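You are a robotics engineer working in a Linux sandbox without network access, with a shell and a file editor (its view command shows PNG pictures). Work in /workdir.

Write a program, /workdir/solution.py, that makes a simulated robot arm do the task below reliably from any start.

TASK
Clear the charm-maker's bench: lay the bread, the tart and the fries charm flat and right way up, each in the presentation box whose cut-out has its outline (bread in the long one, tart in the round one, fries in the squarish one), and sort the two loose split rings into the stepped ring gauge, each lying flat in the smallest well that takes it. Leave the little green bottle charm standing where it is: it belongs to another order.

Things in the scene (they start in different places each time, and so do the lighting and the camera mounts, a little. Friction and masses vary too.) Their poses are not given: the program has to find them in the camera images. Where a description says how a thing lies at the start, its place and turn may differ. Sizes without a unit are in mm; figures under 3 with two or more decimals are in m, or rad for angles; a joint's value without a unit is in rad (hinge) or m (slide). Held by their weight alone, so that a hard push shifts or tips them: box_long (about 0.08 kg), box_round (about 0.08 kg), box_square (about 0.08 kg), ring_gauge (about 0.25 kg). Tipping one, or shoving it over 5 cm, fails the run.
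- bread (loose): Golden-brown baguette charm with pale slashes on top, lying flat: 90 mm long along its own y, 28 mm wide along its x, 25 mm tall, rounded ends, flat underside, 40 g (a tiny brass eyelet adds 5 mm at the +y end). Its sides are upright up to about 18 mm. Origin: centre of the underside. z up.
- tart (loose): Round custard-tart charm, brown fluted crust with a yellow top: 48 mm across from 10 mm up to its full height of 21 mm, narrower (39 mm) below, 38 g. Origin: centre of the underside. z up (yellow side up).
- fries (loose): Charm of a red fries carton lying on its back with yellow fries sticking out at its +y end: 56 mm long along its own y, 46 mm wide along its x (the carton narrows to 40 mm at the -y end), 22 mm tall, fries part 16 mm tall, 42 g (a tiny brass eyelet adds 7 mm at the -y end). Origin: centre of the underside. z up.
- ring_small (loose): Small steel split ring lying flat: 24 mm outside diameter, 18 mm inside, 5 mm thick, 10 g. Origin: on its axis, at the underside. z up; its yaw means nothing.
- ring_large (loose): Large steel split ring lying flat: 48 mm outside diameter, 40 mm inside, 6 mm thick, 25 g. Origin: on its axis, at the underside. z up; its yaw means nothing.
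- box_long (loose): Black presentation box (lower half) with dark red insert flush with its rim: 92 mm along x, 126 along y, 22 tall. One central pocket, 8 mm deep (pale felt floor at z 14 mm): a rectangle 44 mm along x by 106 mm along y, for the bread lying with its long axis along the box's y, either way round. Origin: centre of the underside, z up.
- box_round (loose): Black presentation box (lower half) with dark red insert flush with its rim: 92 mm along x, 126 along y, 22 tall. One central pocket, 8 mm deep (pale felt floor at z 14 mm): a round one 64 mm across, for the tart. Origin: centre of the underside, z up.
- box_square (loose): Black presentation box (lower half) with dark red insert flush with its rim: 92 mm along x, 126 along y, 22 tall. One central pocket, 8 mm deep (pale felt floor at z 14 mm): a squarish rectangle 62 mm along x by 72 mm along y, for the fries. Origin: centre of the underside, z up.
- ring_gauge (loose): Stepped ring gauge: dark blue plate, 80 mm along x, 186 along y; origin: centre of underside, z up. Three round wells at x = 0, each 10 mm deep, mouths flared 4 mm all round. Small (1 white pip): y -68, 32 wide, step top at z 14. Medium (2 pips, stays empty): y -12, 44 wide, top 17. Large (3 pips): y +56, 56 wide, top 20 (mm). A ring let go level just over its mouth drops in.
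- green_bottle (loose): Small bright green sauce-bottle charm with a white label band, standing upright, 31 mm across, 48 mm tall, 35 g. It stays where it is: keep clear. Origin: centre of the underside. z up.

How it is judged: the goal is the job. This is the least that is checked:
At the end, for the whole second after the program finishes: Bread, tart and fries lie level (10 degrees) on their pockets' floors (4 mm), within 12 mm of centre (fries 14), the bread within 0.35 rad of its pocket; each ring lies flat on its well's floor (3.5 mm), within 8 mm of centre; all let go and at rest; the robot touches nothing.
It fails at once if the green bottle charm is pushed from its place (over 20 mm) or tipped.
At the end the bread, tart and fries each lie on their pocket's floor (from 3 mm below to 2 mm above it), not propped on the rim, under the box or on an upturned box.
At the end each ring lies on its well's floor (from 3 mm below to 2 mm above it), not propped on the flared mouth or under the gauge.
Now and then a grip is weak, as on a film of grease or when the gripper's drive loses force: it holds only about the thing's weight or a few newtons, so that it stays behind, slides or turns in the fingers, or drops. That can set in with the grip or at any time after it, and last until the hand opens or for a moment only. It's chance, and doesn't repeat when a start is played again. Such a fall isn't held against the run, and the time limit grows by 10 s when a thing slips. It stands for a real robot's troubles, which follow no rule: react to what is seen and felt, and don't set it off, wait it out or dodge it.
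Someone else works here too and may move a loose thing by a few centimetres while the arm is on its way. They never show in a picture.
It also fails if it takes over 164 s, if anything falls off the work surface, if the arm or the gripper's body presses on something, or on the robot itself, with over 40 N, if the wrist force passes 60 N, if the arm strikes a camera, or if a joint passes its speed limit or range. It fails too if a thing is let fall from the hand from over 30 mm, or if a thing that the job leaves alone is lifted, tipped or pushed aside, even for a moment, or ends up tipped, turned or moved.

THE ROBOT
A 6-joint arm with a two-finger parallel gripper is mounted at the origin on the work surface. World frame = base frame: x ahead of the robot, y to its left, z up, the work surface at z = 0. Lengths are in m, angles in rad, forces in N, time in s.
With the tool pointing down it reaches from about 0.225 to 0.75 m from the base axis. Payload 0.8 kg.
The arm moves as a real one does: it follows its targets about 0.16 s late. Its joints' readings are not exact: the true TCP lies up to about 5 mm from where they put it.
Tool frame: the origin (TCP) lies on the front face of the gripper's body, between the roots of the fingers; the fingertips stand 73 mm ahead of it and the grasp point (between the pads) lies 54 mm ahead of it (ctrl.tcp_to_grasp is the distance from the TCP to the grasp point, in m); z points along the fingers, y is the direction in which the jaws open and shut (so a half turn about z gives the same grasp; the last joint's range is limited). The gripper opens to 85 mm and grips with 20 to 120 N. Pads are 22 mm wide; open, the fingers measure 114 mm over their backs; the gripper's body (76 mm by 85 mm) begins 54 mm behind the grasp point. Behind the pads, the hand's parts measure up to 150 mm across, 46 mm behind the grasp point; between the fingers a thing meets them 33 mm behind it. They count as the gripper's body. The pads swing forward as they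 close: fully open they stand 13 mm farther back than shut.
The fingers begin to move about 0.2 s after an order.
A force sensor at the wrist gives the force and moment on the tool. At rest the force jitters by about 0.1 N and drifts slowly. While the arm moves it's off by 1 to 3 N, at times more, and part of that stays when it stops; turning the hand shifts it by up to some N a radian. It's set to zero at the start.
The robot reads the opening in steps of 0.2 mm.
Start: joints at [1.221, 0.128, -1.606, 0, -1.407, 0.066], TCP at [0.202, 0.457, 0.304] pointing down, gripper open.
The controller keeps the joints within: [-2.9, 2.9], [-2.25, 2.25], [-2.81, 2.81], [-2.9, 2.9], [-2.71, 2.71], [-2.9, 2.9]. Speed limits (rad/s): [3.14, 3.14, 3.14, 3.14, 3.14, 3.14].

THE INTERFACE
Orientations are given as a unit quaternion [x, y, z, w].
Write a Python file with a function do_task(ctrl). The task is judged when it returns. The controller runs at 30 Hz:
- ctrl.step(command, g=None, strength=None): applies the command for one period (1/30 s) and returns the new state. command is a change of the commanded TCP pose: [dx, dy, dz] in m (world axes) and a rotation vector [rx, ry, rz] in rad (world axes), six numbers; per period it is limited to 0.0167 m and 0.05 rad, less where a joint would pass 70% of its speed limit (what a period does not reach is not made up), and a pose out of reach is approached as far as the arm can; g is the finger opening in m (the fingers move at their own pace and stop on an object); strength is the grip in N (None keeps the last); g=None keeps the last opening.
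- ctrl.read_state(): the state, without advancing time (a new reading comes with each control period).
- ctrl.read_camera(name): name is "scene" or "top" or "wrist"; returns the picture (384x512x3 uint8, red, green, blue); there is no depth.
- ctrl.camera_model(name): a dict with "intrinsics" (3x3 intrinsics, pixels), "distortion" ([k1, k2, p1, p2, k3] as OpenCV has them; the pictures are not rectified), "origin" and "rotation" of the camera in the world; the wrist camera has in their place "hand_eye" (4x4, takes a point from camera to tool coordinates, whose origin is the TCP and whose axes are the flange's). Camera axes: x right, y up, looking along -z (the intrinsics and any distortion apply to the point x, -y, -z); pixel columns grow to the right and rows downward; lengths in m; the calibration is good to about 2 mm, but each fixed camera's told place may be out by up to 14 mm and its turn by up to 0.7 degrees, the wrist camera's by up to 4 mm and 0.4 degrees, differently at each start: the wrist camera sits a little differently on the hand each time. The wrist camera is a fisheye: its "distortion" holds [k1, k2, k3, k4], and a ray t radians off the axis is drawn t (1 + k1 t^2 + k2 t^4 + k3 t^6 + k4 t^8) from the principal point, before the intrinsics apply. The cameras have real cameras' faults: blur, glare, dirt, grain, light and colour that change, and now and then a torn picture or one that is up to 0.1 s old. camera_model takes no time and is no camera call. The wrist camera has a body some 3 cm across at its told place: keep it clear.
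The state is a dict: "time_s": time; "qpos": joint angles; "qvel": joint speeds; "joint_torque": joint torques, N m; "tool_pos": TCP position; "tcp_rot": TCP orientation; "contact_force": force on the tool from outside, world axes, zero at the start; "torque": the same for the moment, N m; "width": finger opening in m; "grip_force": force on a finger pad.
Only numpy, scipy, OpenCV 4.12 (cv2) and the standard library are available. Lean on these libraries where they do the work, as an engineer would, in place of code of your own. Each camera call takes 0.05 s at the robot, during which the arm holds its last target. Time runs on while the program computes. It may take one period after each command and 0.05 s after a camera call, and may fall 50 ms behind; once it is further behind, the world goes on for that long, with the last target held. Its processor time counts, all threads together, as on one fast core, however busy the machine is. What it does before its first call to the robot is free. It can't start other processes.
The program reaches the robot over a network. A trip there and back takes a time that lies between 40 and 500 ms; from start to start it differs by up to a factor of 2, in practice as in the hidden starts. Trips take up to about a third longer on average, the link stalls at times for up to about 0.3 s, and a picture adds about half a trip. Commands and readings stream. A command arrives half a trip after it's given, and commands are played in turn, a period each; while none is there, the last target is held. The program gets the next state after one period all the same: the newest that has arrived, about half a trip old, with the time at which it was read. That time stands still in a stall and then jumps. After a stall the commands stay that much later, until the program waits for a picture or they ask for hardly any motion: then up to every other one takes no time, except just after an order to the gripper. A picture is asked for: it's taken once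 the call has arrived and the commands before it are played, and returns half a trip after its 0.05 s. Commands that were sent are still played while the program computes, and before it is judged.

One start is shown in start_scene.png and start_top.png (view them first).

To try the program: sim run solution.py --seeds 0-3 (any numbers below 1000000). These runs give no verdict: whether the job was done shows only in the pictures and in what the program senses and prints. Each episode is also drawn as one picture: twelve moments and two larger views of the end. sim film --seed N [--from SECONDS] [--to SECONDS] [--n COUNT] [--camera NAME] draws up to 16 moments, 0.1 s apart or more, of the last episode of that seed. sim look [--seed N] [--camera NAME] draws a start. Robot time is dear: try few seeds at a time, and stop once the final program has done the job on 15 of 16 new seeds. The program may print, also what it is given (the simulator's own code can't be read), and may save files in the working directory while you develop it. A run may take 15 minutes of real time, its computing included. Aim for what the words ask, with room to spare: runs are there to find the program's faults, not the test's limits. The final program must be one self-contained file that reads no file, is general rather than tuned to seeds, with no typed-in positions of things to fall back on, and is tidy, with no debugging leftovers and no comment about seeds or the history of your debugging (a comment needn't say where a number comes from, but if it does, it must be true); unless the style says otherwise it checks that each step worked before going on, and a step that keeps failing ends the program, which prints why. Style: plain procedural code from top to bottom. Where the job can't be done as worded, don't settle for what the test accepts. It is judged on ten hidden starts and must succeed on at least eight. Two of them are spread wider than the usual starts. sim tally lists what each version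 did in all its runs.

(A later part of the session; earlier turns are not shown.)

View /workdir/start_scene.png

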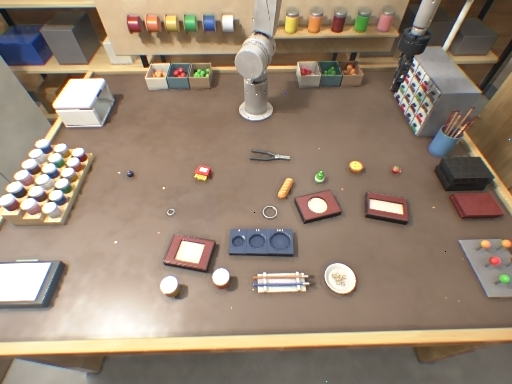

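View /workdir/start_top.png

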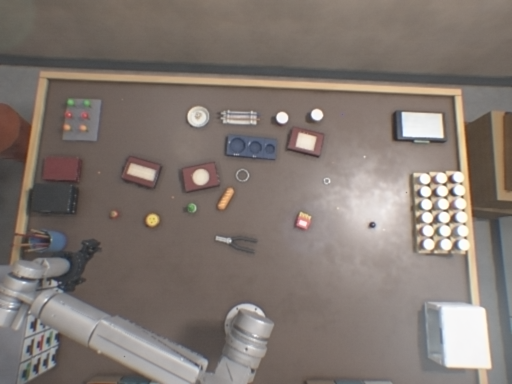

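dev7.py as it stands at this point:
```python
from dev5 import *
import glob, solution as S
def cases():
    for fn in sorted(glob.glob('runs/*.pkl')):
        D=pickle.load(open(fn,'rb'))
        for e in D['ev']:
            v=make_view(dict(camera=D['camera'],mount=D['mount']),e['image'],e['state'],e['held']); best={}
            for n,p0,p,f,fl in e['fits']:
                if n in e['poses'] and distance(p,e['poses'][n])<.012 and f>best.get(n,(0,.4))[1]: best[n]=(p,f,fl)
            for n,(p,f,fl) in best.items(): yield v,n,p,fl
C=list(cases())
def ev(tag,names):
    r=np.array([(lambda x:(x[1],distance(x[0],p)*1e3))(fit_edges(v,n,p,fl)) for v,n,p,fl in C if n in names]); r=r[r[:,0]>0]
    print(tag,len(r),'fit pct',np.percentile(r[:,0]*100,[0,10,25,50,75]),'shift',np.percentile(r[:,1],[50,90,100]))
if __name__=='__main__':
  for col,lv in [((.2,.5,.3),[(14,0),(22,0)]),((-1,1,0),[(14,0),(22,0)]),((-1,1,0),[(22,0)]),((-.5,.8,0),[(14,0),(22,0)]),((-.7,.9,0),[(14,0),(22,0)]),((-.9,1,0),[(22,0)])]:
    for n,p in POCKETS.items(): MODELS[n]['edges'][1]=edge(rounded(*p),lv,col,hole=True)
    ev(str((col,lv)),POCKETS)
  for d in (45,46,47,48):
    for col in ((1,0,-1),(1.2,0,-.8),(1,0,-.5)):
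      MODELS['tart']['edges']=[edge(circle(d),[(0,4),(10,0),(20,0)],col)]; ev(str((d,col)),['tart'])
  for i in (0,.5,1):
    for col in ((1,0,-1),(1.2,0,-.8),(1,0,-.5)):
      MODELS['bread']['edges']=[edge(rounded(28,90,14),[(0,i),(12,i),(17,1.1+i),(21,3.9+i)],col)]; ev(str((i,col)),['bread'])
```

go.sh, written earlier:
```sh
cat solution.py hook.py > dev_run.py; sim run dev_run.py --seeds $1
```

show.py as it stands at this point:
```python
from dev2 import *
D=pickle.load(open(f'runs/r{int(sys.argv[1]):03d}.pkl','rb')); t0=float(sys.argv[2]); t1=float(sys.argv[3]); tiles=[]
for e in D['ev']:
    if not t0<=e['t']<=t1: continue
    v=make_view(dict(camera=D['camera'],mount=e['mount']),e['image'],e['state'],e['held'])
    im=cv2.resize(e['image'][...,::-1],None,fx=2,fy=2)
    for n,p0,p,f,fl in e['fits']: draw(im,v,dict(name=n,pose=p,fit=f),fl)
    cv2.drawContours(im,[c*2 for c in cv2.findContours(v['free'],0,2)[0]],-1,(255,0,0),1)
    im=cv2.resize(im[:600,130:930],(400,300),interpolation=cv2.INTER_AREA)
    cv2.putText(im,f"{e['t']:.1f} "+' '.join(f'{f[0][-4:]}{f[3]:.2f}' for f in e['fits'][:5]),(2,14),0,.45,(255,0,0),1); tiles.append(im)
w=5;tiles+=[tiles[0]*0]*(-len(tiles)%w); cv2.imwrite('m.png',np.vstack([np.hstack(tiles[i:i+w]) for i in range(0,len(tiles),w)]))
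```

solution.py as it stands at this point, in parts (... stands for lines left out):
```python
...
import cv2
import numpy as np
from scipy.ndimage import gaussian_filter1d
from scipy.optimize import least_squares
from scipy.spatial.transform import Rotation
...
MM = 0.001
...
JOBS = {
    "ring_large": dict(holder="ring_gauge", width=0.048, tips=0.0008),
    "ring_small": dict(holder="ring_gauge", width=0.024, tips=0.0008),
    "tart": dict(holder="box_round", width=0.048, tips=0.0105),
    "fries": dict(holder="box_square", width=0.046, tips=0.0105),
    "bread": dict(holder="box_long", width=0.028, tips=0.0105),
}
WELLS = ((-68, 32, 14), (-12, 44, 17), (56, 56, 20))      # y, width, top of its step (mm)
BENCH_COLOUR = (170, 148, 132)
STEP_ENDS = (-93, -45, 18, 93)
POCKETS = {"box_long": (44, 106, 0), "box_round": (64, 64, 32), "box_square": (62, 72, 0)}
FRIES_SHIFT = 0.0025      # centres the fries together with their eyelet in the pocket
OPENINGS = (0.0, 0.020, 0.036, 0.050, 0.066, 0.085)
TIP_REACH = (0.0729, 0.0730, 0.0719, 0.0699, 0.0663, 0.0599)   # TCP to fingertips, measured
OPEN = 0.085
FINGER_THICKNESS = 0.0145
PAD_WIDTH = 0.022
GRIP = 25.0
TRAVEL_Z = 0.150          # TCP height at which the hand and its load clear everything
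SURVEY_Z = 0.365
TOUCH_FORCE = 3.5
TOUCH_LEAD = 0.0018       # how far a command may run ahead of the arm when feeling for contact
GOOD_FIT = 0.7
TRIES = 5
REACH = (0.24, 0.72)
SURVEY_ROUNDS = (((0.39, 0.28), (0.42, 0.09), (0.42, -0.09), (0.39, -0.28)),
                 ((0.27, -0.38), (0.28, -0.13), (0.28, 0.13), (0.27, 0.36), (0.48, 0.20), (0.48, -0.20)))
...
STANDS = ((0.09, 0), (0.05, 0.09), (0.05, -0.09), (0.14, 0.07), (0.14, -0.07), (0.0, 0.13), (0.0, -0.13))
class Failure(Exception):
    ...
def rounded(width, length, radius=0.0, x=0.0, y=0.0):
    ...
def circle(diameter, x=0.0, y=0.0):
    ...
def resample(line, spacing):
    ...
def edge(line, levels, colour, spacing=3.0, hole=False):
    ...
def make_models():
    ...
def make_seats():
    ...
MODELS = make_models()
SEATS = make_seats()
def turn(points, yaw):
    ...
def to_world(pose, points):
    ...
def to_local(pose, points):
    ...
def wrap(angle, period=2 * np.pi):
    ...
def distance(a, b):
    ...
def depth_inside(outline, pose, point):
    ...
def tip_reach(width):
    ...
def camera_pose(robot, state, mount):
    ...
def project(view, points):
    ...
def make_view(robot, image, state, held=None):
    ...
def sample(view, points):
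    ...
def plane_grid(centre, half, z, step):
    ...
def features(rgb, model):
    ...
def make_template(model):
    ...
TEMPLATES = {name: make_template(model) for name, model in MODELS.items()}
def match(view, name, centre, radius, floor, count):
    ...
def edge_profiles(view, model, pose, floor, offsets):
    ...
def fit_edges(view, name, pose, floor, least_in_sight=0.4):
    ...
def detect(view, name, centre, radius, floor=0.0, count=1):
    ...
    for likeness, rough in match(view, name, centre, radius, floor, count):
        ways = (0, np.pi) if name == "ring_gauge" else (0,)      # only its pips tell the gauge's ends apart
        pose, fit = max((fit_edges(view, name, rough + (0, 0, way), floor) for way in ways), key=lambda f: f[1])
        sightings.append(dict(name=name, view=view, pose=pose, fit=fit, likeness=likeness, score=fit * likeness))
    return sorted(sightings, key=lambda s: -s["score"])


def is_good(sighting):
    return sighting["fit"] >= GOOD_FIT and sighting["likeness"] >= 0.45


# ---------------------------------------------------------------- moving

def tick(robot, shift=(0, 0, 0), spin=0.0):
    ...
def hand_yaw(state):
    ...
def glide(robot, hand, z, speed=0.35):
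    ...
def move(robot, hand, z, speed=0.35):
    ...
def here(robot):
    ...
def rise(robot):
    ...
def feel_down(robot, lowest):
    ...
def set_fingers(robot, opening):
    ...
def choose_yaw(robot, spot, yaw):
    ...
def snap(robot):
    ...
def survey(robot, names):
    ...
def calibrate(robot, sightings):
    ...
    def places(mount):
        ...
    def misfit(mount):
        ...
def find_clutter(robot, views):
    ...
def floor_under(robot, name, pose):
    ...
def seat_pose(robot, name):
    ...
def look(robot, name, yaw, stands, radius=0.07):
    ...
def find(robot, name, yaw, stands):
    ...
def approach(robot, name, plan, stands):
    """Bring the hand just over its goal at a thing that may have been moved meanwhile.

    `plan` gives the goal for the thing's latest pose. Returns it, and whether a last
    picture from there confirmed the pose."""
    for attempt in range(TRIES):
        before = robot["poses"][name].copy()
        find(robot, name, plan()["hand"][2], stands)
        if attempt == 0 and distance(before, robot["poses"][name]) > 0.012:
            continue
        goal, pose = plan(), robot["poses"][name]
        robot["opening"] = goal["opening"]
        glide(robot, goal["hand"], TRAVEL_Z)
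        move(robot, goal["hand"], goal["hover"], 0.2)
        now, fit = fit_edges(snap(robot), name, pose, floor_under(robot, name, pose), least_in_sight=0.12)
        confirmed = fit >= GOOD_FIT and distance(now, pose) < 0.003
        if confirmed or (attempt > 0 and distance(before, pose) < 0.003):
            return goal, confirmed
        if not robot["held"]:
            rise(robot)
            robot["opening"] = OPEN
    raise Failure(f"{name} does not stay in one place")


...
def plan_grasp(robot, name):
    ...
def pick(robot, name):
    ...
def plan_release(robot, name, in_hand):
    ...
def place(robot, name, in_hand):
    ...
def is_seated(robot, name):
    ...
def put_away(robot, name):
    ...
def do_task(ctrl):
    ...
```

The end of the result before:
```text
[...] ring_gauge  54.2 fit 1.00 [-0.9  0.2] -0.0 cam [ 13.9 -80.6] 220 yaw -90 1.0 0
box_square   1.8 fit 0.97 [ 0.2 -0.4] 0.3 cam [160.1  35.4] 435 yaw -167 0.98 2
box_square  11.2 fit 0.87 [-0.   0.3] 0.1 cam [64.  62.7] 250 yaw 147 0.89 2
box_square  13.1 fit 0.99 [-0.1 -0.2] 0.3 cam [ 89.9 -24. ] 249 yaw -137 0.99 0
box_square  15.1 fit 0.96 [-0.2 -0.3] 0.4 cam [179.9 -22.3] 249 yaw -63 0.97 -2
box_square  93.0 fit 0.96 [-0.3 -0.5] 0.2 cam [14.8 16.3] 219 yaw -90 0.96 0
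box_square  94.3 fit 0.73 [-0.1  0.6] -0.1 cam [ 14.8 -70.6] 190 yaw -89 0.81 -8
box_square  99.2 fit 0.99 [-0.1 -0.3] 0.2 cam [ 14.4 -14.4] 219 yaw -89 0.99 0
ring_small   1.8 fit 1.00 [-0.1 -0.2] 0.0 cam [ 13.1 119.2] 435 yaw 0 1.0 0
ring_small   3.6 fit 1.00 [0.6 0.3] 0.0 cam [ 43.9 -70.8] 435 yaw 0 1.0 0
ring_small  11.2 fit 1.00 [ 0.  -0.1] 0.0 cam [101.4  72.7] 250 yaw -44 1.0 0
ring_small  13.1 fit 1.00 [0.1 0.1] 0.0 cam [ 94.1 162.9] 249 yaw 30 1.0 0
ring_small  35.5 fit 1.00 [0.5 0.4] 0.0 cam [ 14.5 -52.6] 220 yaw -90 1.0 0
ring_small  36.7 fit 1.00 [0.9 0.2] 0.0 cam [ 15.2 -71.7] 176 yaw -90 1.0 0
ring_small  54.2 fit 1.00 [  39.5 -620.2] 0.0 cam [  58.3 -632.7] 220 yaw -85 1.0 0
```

```bash
cd /workdir; python3 - <<'E'
s=open('solution.py').read()
s=s.replace("""        now, fit = fit_edges(snap(robot), name, pose, floor_under(robot, name, pose), least_in_sight=0.12)
        confirmed = fit >= GOOD_FIT and distance(now, pose) < 0.003
        if confirmed or (attempt > 0 and distance(before, pose) < 0.003):
""","""        view, floor = snap(robot), floor_under(robot, name, pose)
        now, fit = fit_edges(view, name, pose, floor, least_in_sight=0.12)
        confirmed = fit >= GOOD_FIT and distance(now, pose) < 0.005
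        if confirmed or in_glare(view, name, pose, floor) or (attempt > 0 and distance(before, pose) < 0.003):
""")
s=s.replace("""def is_good(""",'''def in_glare(view, name, pose, floor):
    """Whether the surface around a thing is so bright in this picture that the thing is washed out."""
    around = to_world(pose, resample(MODELS[name]["outline"], 4)[0] * 1.15 * MM)
    rgb, seen = sample(view, np.c_[around, np.full(len(around), floor)][None])
    return np.sum(rgb[seen].min(axis=1) > 235) > 0.4 * seen.sum()


def is_good(''')
open('solution.py','w').write(s)
E
sh go.sh 4-7 | cut -c1-220
```

```text
seed 4: ran (107.31 s, 3.1 s of it while the program computed)
  peaks (forces smoothed over 0.04 s; joint_speed as a share of its limit): {'wrist_N': 14.06, 'joint_speed': 0.58}
  printed:
    camera calibrated on 32 sightings: shift [ 1.6 -0.2 -2.2] mm
       [15.4] [ 1.6 -0.2 -2.2 -3.2  0.3  0.8 -8.2  2.3] {'box_round': [0.627, 0.102, 2.956], 'box_square': [0.51, 0.209, -0.007], 'bread': [0.547, -0.069, 1.261], 'box_long': [0.545, -0.222, 2.901], 'ring_large': [0.461,
       [18.6] approach ring_large conf=True fit=1.00 d=[0.4 0.1] room=27 open=66
       [21.4] touch 12.0 above lowest; bench 0.0
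       [22.7] fingers 46.4 25.6N
       [27.4] approach ring_gauge conf=True fit=1.00 d=[-3.6  0.4] room=0 open=33
       [29.9] touch 12.5 above lowest; bench 0.0
       [31.1] fingers 60.0 0.0N
    ring_large is 1.3 mm from the middle of its seat at 33 s
       [37.0] approach ring_small conf=True fit=1.00 d=[-0.1  0. ] room=34 open=42
       [39.4] touch 12.0 above lowest; bench 0.0
       [40.8] fingers 21.4 24.4N
       [46.1] approach ring_gauge conf=True fit=0.95 d=[0.  0.3] room=0 open=9
       [48.4] touch 13.5 above lowest; bench 0.0
       [49.7] fingers 35.5 0.0N
    ring_small is 0.9 mm from the middle of its seat at 52 s
       [56.8] approach tart conf=True fit=0.82 d=[0.  0.1] room=64 open=66
       [58.2] fingers 46.7 25.8N
       [63.2] approach box_round conf=True fit=0.91 d=[ 0.2 -0.1] room=0 open=33
       [66.6] touch 5.3 above lowest; bench 0.0
       [67.1] fingers 59.8 0.0N
    tart is 0.2 mm from the middle of its seat at 69 s
       [73.2] approach fries conf=True fit=0.79 d=[0.2 1. ] room=43 open=64
       [74.6] fingers 45.2 26.1N
    fries slipped out while being lifted
       [79.8] approach fries conf=True fit=0.80 d=[0.6 0.4] room=42 open=64
       [81.2] fingers 45.2 26.2N
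       [84.9] approach box_square conf=True fit=0.93 d=[0.5 0.4] room=0 open=31
       [88.2] touch 5.4 above lowest; bench 0.0
       [88.7] fingers 57.8 0.0N
    fries is 3.6 mm from the middle of its seat at 90 s
       [94.2] approach bread conf=True fit=0.97 d=[-1.2 -0. ] room=48 open=46
       [95.7] fingers 27.0 27.8N
       [100.6] approach box_long conf=True fit=1.00 d=[-0.1  0.9] room=0 open=13
       [103.9] touch 5.3 above lowest; bench 0.0
       [104.4] fingers 39.9 0.0N
    bread is 0.7 mm from the middle of its seat at 106 s
    the bench is cleared
    runs/r006.pkl
seed 5: ran (97.68 s, 3.11 s of it while the program computed)
  peaks (forces smoothed over 0.04 s; joint_speed as a share of its limit): {'wrist_N': 15.6, 'joint_speed': 0.43}
  printed:
    camera calibrated on 32 sightings: shift [-0.4 -1.8 -0.4] mm
       [15.3] [-0.4 -1.8 -0.4 -2.3 -0.4 -5.4 -6.6  2.7] {'ring_gauge': [0.596, 0.117, 0.207], 'box_round': [0.652, -0.121, 2.866], 'box_square': [0.621, -0.318, 2.983], 'tart': [0.394, -0.159, 0.0], 'green_bottle': [0.40
       [19.0] approach ring_large conf=True fit=1.00 d=[ 0.2 -0.1] room=18 open=66
       [21.5] touch 12.2 above lowest; bench 0.0
       [22.8] fingers 46.2 25.6N
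       [26.8] approach ring_gauge conf=True fit=1.00 d=[-0.   0.6] room=0 open=33
       [29.0] touch 12.4 above lowest; bench 0.2
       [30.1] fingers 59.8 0.0N
    ring_large is 1.4 mm from the middle of its seat at 32 s
       [35.2] approach ring_small conf=True fit=1.00 d=[0.2 0.2] room=27 open=42
       [37.2] touch 12.0 above lowest; bench 0.2
       [38.8] fingers 21.4 24.5N
       [43.0] approach ring_gauge conf=True fit=0.94 d=[0.1 0.2] room=0 open=9
       [45.1] touch 13.1 above lowest; bench 0.2
       [46.3] fingers 36.0 0.0N
    ring_small is 0.9 mm from the middle of its seat at 48 s
       [51.1] approach tart conf=True fit=0.92 d=[0.1 0. ] room=95 open=66
       [52.4] fingers 46.7 24.5N
       [57.1] approach box_round conf=True fit=1.00 d=[0.  0.1] room=0 open=33
       [60.2] touch 5.6 above lowest; bench 0.2
       [60.6] fingers 60.0 0.0N
    tart is 0.2 mm from the middle of its seat at 62 s
       [65.4] approach fries conf=True fit=0.92 d=[-0.2 -0.2] room=29 open=64
       [66.7] fingers 45.2 25.5N
    fries slipped out while being lifted
       [69.8] approach fries conf=True fit=0.92 d=[-0. -0.] room=26 open=64
       [71.2] fingers 45.2 25.7N
       [76.2] approach box_square conf=True fit=0.98 d=[ 0.5 -0. ] room=0 open=31
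       [79.2] touch 5.6 above lowest; bench 0.2
       [79.7] fingers 57.8 0.0N
    fries is 3.4 mm from the middle of its seat at 81 s
       [85.5] approach bread conf=True fit=1.00 d=[-0.5  0.1] room=34 open=46
       [86.9] fingers 27.0 27.8N
       [91.2] approach box_long conf=True fit=0.96 d=[-0.5  0.4] room=0 open=13
       [94.3] touch 5.5 above lowest; bench 0.2
       [94.8] fingers 39.6 0.0N
    bread is 0.3 mm from the middle of its seat at 96 s
    the bench is cleared
    runs/r004.pkl
seed 6: ran (102.99 s, 3.02 s of it while the program computed)
  peaks (forces smoothed over 0.04 s; joint_speed as a share of its limit): {'wrist_N': 14.62, 'joint_speed': 0.52}
  printed:
    camera calibrated on 32 sightings: shift [ 1.8 -0.9  4.3] mm
       [16.2] [ 1.8 -0.9  4.3 -1.9  1.9 -1.2 -7.6  1.3] {'bread': [0.433, 0.034, -0.015], 'green_bottle': [0.438, -0.338, 0.0], 'box_round': [0.602, -0.003, 3.044], 'ring_small': [0.502, 0.144, 0.0], 'box_long': [0.61, 0
       [19.3] approach ring_large conf=True fit=1.00 d=[-0.  -0.4] room=23 open=66
       [22.0] touch 12.0 above lowest; bench 0.0
       [23.3] fingers 46.2 25.6N
       [29.1] approach ring_gauge conf=True fit=0.83 d=[-2.2  4.2] room=0 open=33
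       [31.5] touch 12.6 above lowest; bench 0.0
       [32.7] fingers 60.0 0.0N
    ring_large is 1.4 mm from the middle of its seat at 34 s
       [37.7] approach ring_small conf=True fit=1.00 d=[ 0.2 -0.2] room=21 open=42
       [39.9] touch 12.1 above lowest; bench 0.0
       [41.3] fingers 21.4 24.5N
       [48.5] approach ring_gauge conf=True fit=1.00 d=[-2.8  0.1] room=0 open=9
       [50.7] touch 13.2 above lowest; bench 0.1
       [52.0] fingers 36.0 0.0N
    ring_small is 2.5 mm from the middle of its seat at 54 s
       [56.5] approach tart conf=True fit=0.80 d=[0.3 0.2] room=69 open=66
       [57.9] fingers 46.7 25.0N
       [62.4] approach box_round conf=True fit=0.98 d=[0.7 0.5] room=0 open=33
       [64.9] touch 9.7 above lowest; bench 0.1
       [65.3] fingers 59.5 0.0N
    tart is 0.5 mm from the middle of its seat at 67 s
       [70.4] approach fries conf=True fit=0.78 d=[ 1.2 -0.3] room=45 open=64
       [71.7] fingers 45.2 25.8N
       [76.3] approach box_square conf=True fit=0.93 d=[ 0.6 -0.3] room=0 open=31
       [79.5] touch 5.6 above lowest; bench 0.1
       [80.0] fingers 57.6 0.0N
    fries is 2.4 mm from the middle of its seat at 82 s
       [85.2] approach bread conf=True fit=1.00 d=[-0.7  0.2] room=35 open=46
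       [86.7] fingers 27.0 27.8N
    bread slipped out while being lifted
       [89.9] approach bread conf=True fit=0.97 d=[-0.6  0.2] room=33 open=46
       [91.3] fingers 27.0 27.7N
       [96.0] approach box_long conf=True fit=0.75 d=[0.2 0.7] room=0 open=13
       [99.4] touch 5.5 above lowest; bench 0.1
       [99.8] fingers 39.9 0.0N
    bread is 0.2 mm from the middle of its seat at 102 s
    the bench is cleared
    runs/r005.pkl
seed 7: ran (24.46 s, 5.47 s of it while the program computed)
  peaks (forces smoothed over 0.04 s; joint_speed as a share of its limit): {'wrist_N': 1.58, 'joint_speed': 0.38}
  printed:
    stopped: cannot find fries
    runs/r003.pkl
seed 4 drawn, picture: /workdir/pics/film_11_4.png
seed 5 drawn, picture: /workdir/pics/film_11_5.png
seed 6 drawn, picture: /workdir/pics/film_11_6.png
seed 7 drawn, picture: /workdir/pics/film_11_7.png
4 run
```

```bash
cd /workdir; sed -i 's/im\[:600,130:930\],(400,300)/im[:600,130:930] if len(sys.argv)<5 else im[:600],(400,300) if len(sys.argv)<5 else (680,400)/; s/^w=5;/w=5 if len(sys.argv)<5 else 3;/' show.py; python3 show.py 3 0 200 w; python3 - <<'E'
import pickle,numpy as np
for e in pickle.load(open('runs/r003.pkl','rb'))['ev']: print(e['t'],[(f[2].round(3),round(f[3],2)) for f in e['fits'] if f[0]=='fries'])
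for r,a,b in ((6,74.4,76.2),(4,66.5,68),(5,86.5,88)):
    L=np.array(pickle.load(open(f'runs/r00{r}.pkl','rb'))['log']); print(np.round(L[(L[:,0]>a)&(L[:,0]<b)][::3][:,[0,6,7,8,9]]*[1,1e3,1,1e3,1],1).T.tolist())
E
```

View /workdir/m.png

```text
1.825 [(array([0.317, 0.281, 2.839]), 0.67), (array([0.436, 0.081, 1.44 ]), 0.29)]
3.9167 [(array([0.317, 0.281, 2.789]), 0.64), (array([ 0.635, -0.088,  3.309]), 0.29)]
6.0583 [(array([0.578, 0.007, 0.165]), 0.32), (array([ 0.599, -0.096,  3.367]), 0.32)]
8.0833 [(array([ 0.664, -0.335,  1.475]), 0.26), (array([ 0.601, -0.081,  6.31 ]), 0.21)]
9.9833 [(array([ 0.445, -0.296,  5.412]), 0.19), (array([ 0.446, -0.608,  3.169]), 0.12)]
12.475 [(array([0.441, 0.093, 1.431]), 0.3), (array([0.392, 0.1  , 1.715]), 0.14)]
14.7417 [(array([0.317, 0.28 , 2.844]), 0.56), (array([0.495, 0.006, 4.578]), 0.3)]
17.0833 [(array([0.317, 0.28 , 2.854]), 0.68), (array([0.388, 0.457, 3.017]), 0.26)]
19.7 [(array([0.328, 0.276, 2.915]), 0.45), (array([4.960e-01, 4.000e-03, 4.571e+00]), 0.3)]
22.525 [(array([ 0.664, -0.332,  1.442]), 0.27), (array([0.616, 0.014, 0.226]), 0.29)]
[[74.4, 74.5, 74.6, 74.7, 74.8, 74.8, 74.8, 75.1, 75.2, 75.3, 75.4, 75.5, 75.6, 75.7, 75.8, 75.9, 76.0, 76.1, 76.2], [81.1, 81.3, 81.3, 81.2, 81.2, 81.2, 81.2, 93.2, 95.7, 104.3, 118.6, 131.6, 142.7, 148.7, 149.6, 149.6, 149.6, 149.9, 150.4], [1.6, 5.2, 1.3, -0.3, 0.1, 0.1, 0.1, 0.6, -1.1, -1.2, -0.3, 0.1, 0.7, 0.2, -0.2, -0.1, -0.1, -0.1, -0.3], [47.1, 45.2, 45.2, 45.7, 45.9, 45.9, 45.9, 43.3, 31.1, 31.1, 31.1, 31.1, 31.1, 31.1, 31.1, 31.1, 31.1, 31.1, 41.8], [1.0, 26.1, 25.8, 7.2, 3.0, 3.0, 3.0, 0.0, 0.0, 0.0, 0.0, 0.0, 0.0, 0.0, 0.0, 0.0, 0.0, 0.0, 0.0]]
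[[66.5, 66.6, 66.7, 66.8, 66.9, 67.0, 67.1, 67.2, 67.3, 67.4, 67.5, 67.6, 67.7, 67.8, 67.9], [81.2, 81.4, 81.4, 81.3, 81.2, 82.7, 89.2, 101.1, 115.1, 130.2, 140.8, 148.1, 149.5, 149.5, 149.6], [0.1, 6.2, 6.2, -0.0, 0.1, -0.9, -1.5, -0.6, -0.1, 0.5, 0.0, 0.8, 0.1, -0.2, -0.2], [49.6, 45.2, 45.2, 45.4, 45.9, 45.9, 45.9, 36.0, 31.1, 31.1, 31.1, 31.1, 31.1, 31.1, 31.1], [0.0, 25.5, 25.5, 21.8, 3.5, 3.2, 1.8, 0.0, 0.0, 0.0, 0.0, 0.0, 0.0, 0.0, 0.0]]
[[86.5, 86.6, 86.7, 86.8, 86.9, 87.0, 87.1, 87.2, 87.3, 87.4, 87.5, 87.6, 87.7, 87.8, 87.9], [83.2, 83.4, 83.3, 83.2, 83.2, 84.5, 90.8, 104.1, 118.3, 130.7, 142.5, 148.4, 149.5, 149.5, 149.6], [0.2, 6.7, 1.9, -0.2, 0.2, -1.2, -1.0, -1.0, -0.5, -0.5, 0.6, 0.4, 0.2, 0.2, 0.0], [30.1, 27.0, 27.0, 27.7, 27.9, 27.9, 27.7, 13.4, 13.1, 12.9, 12.9, 12.9, 12.9, 12.9, 12.9], [0.0, 27.7, 27.3, 8.1, 4.0, 3.6, 0.4, 0.0, 0.0, 0.0, 0.0, 0.0, 0.0, 0.0, 0.0]]
```

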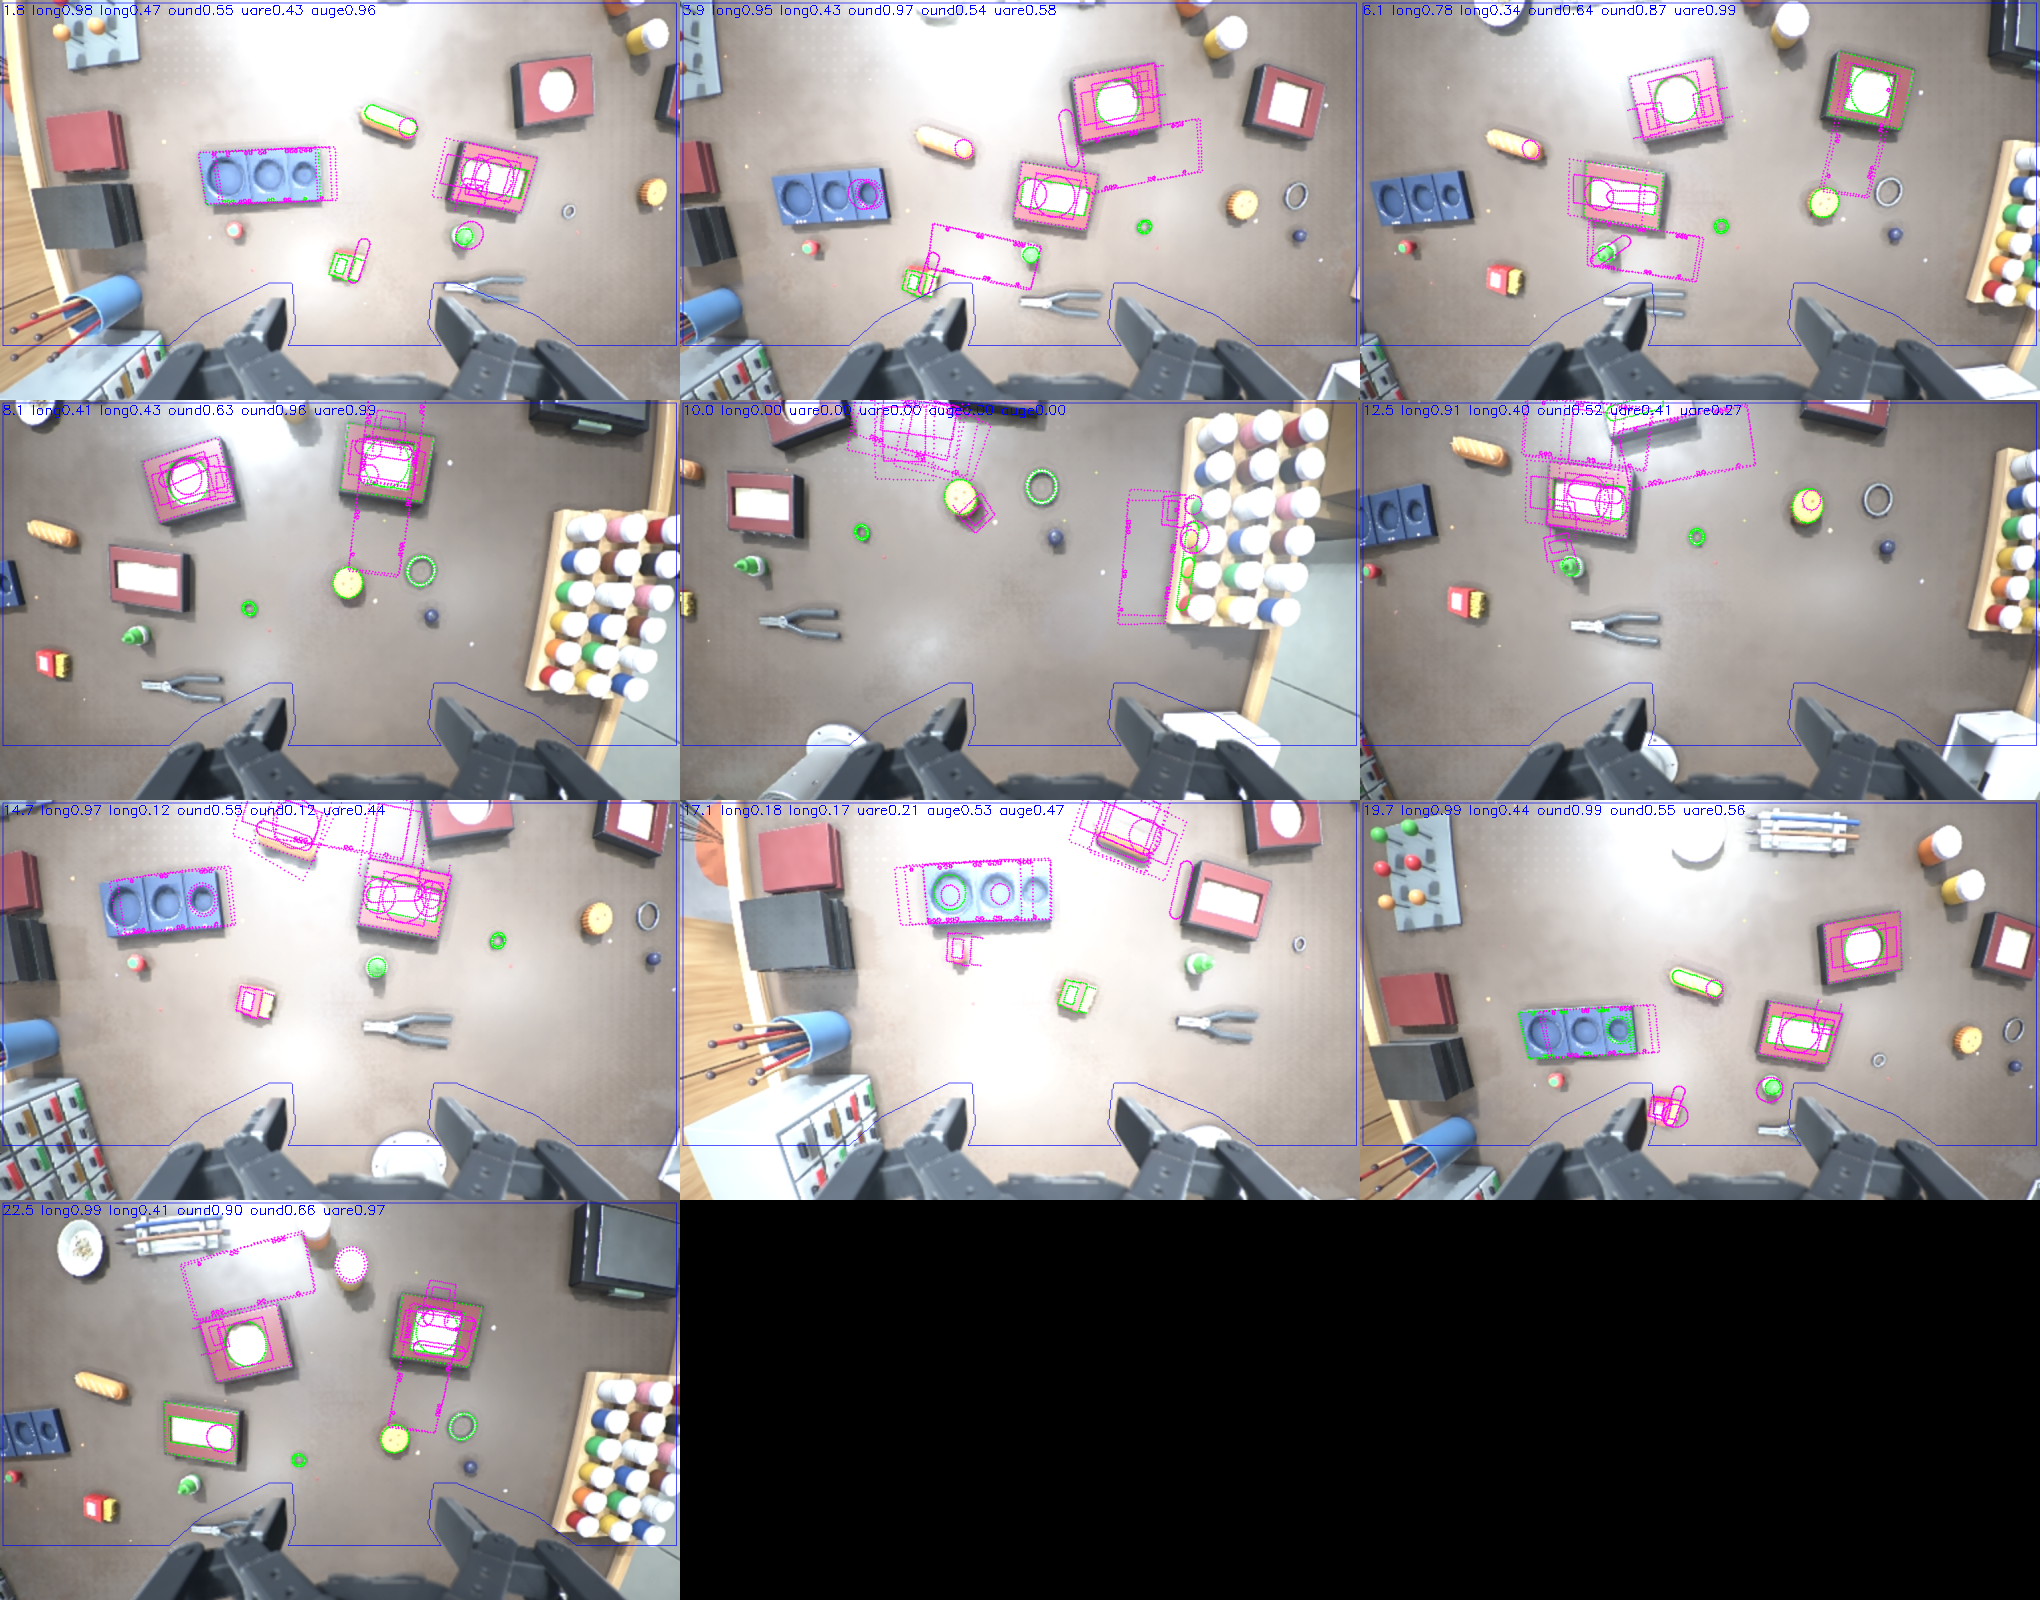

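```bash
cd /workdir; cat > dev9.py <<'E'
from dev7 import *
import collections
F=[(v,n,p,fl) for v,n,p,fl in C if n=='fries']
M=MODELS['fries'];E=M['edges'];off=np.arange(-32,33)*.5*MM
for i,e in enumerate(E):
    acc=collections.defaultdict(list)
    for v,n,p,fl in F:
        p,f=fit_edges(v,n,p,fl)
        pts,nr,fall,_=edge_profiles(v,dict(edges=[e]),p,fl,off)
        for q,m,fa in zip(to_local(p,pts),turn(nr,-p[2]),fall):
            k=26+fa[26:39].argmax(); acc[tuple(np.round(m).astype(int).tolist())].append((off[k]*1e3,fa[k]))
    for k,a in acc.items(): a=np.array(a); print(i,k,len(a),np.percentile(a[:,0],[25,50,75]),np.percentile(a[:,1],[10,50]))
T=[tile(v,dict(name=n,pose=(r:=fit_edges(v,n,p,fl))[0],fit=r[1],likeness=0),fl) for v,n,p,fl in F]
sheet(T[:32],'m.png')
E
python3 dev9.py
```

View /workdir/m.png

```text
0 (-1, 0) 372 [0.  0.5 0.5] [ 7.2 14.7]
0 (0, -1) 476 [-0.5  0.   0.5] [ 5.6 12.2]
0 (1, 0) 375 [0.  0.5 0.5] [ 6.1 14.6]
1 (0, 1) 403 [-0.5  0.   0.5] [ 8.8 15.3]
2 (1, 0) 157 [0.5 1.  1.5] [2.5 9.4]
3 (-1, 0) 155 [0.5 1.  1.5] [ 6.2 10.2]
4 (0, 1) 277 [0.5 0.5 1. ] [12.6 19.4]
4 (-1, 0) 153 [0.  0.  0.5] [14.2 20.9]
4 (0, -1) 286 [0.5 0.5 1. ] [11.8 18.6]
4 (1, 0) 160 [0. 0. 0.] [13.5 20.2]
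```

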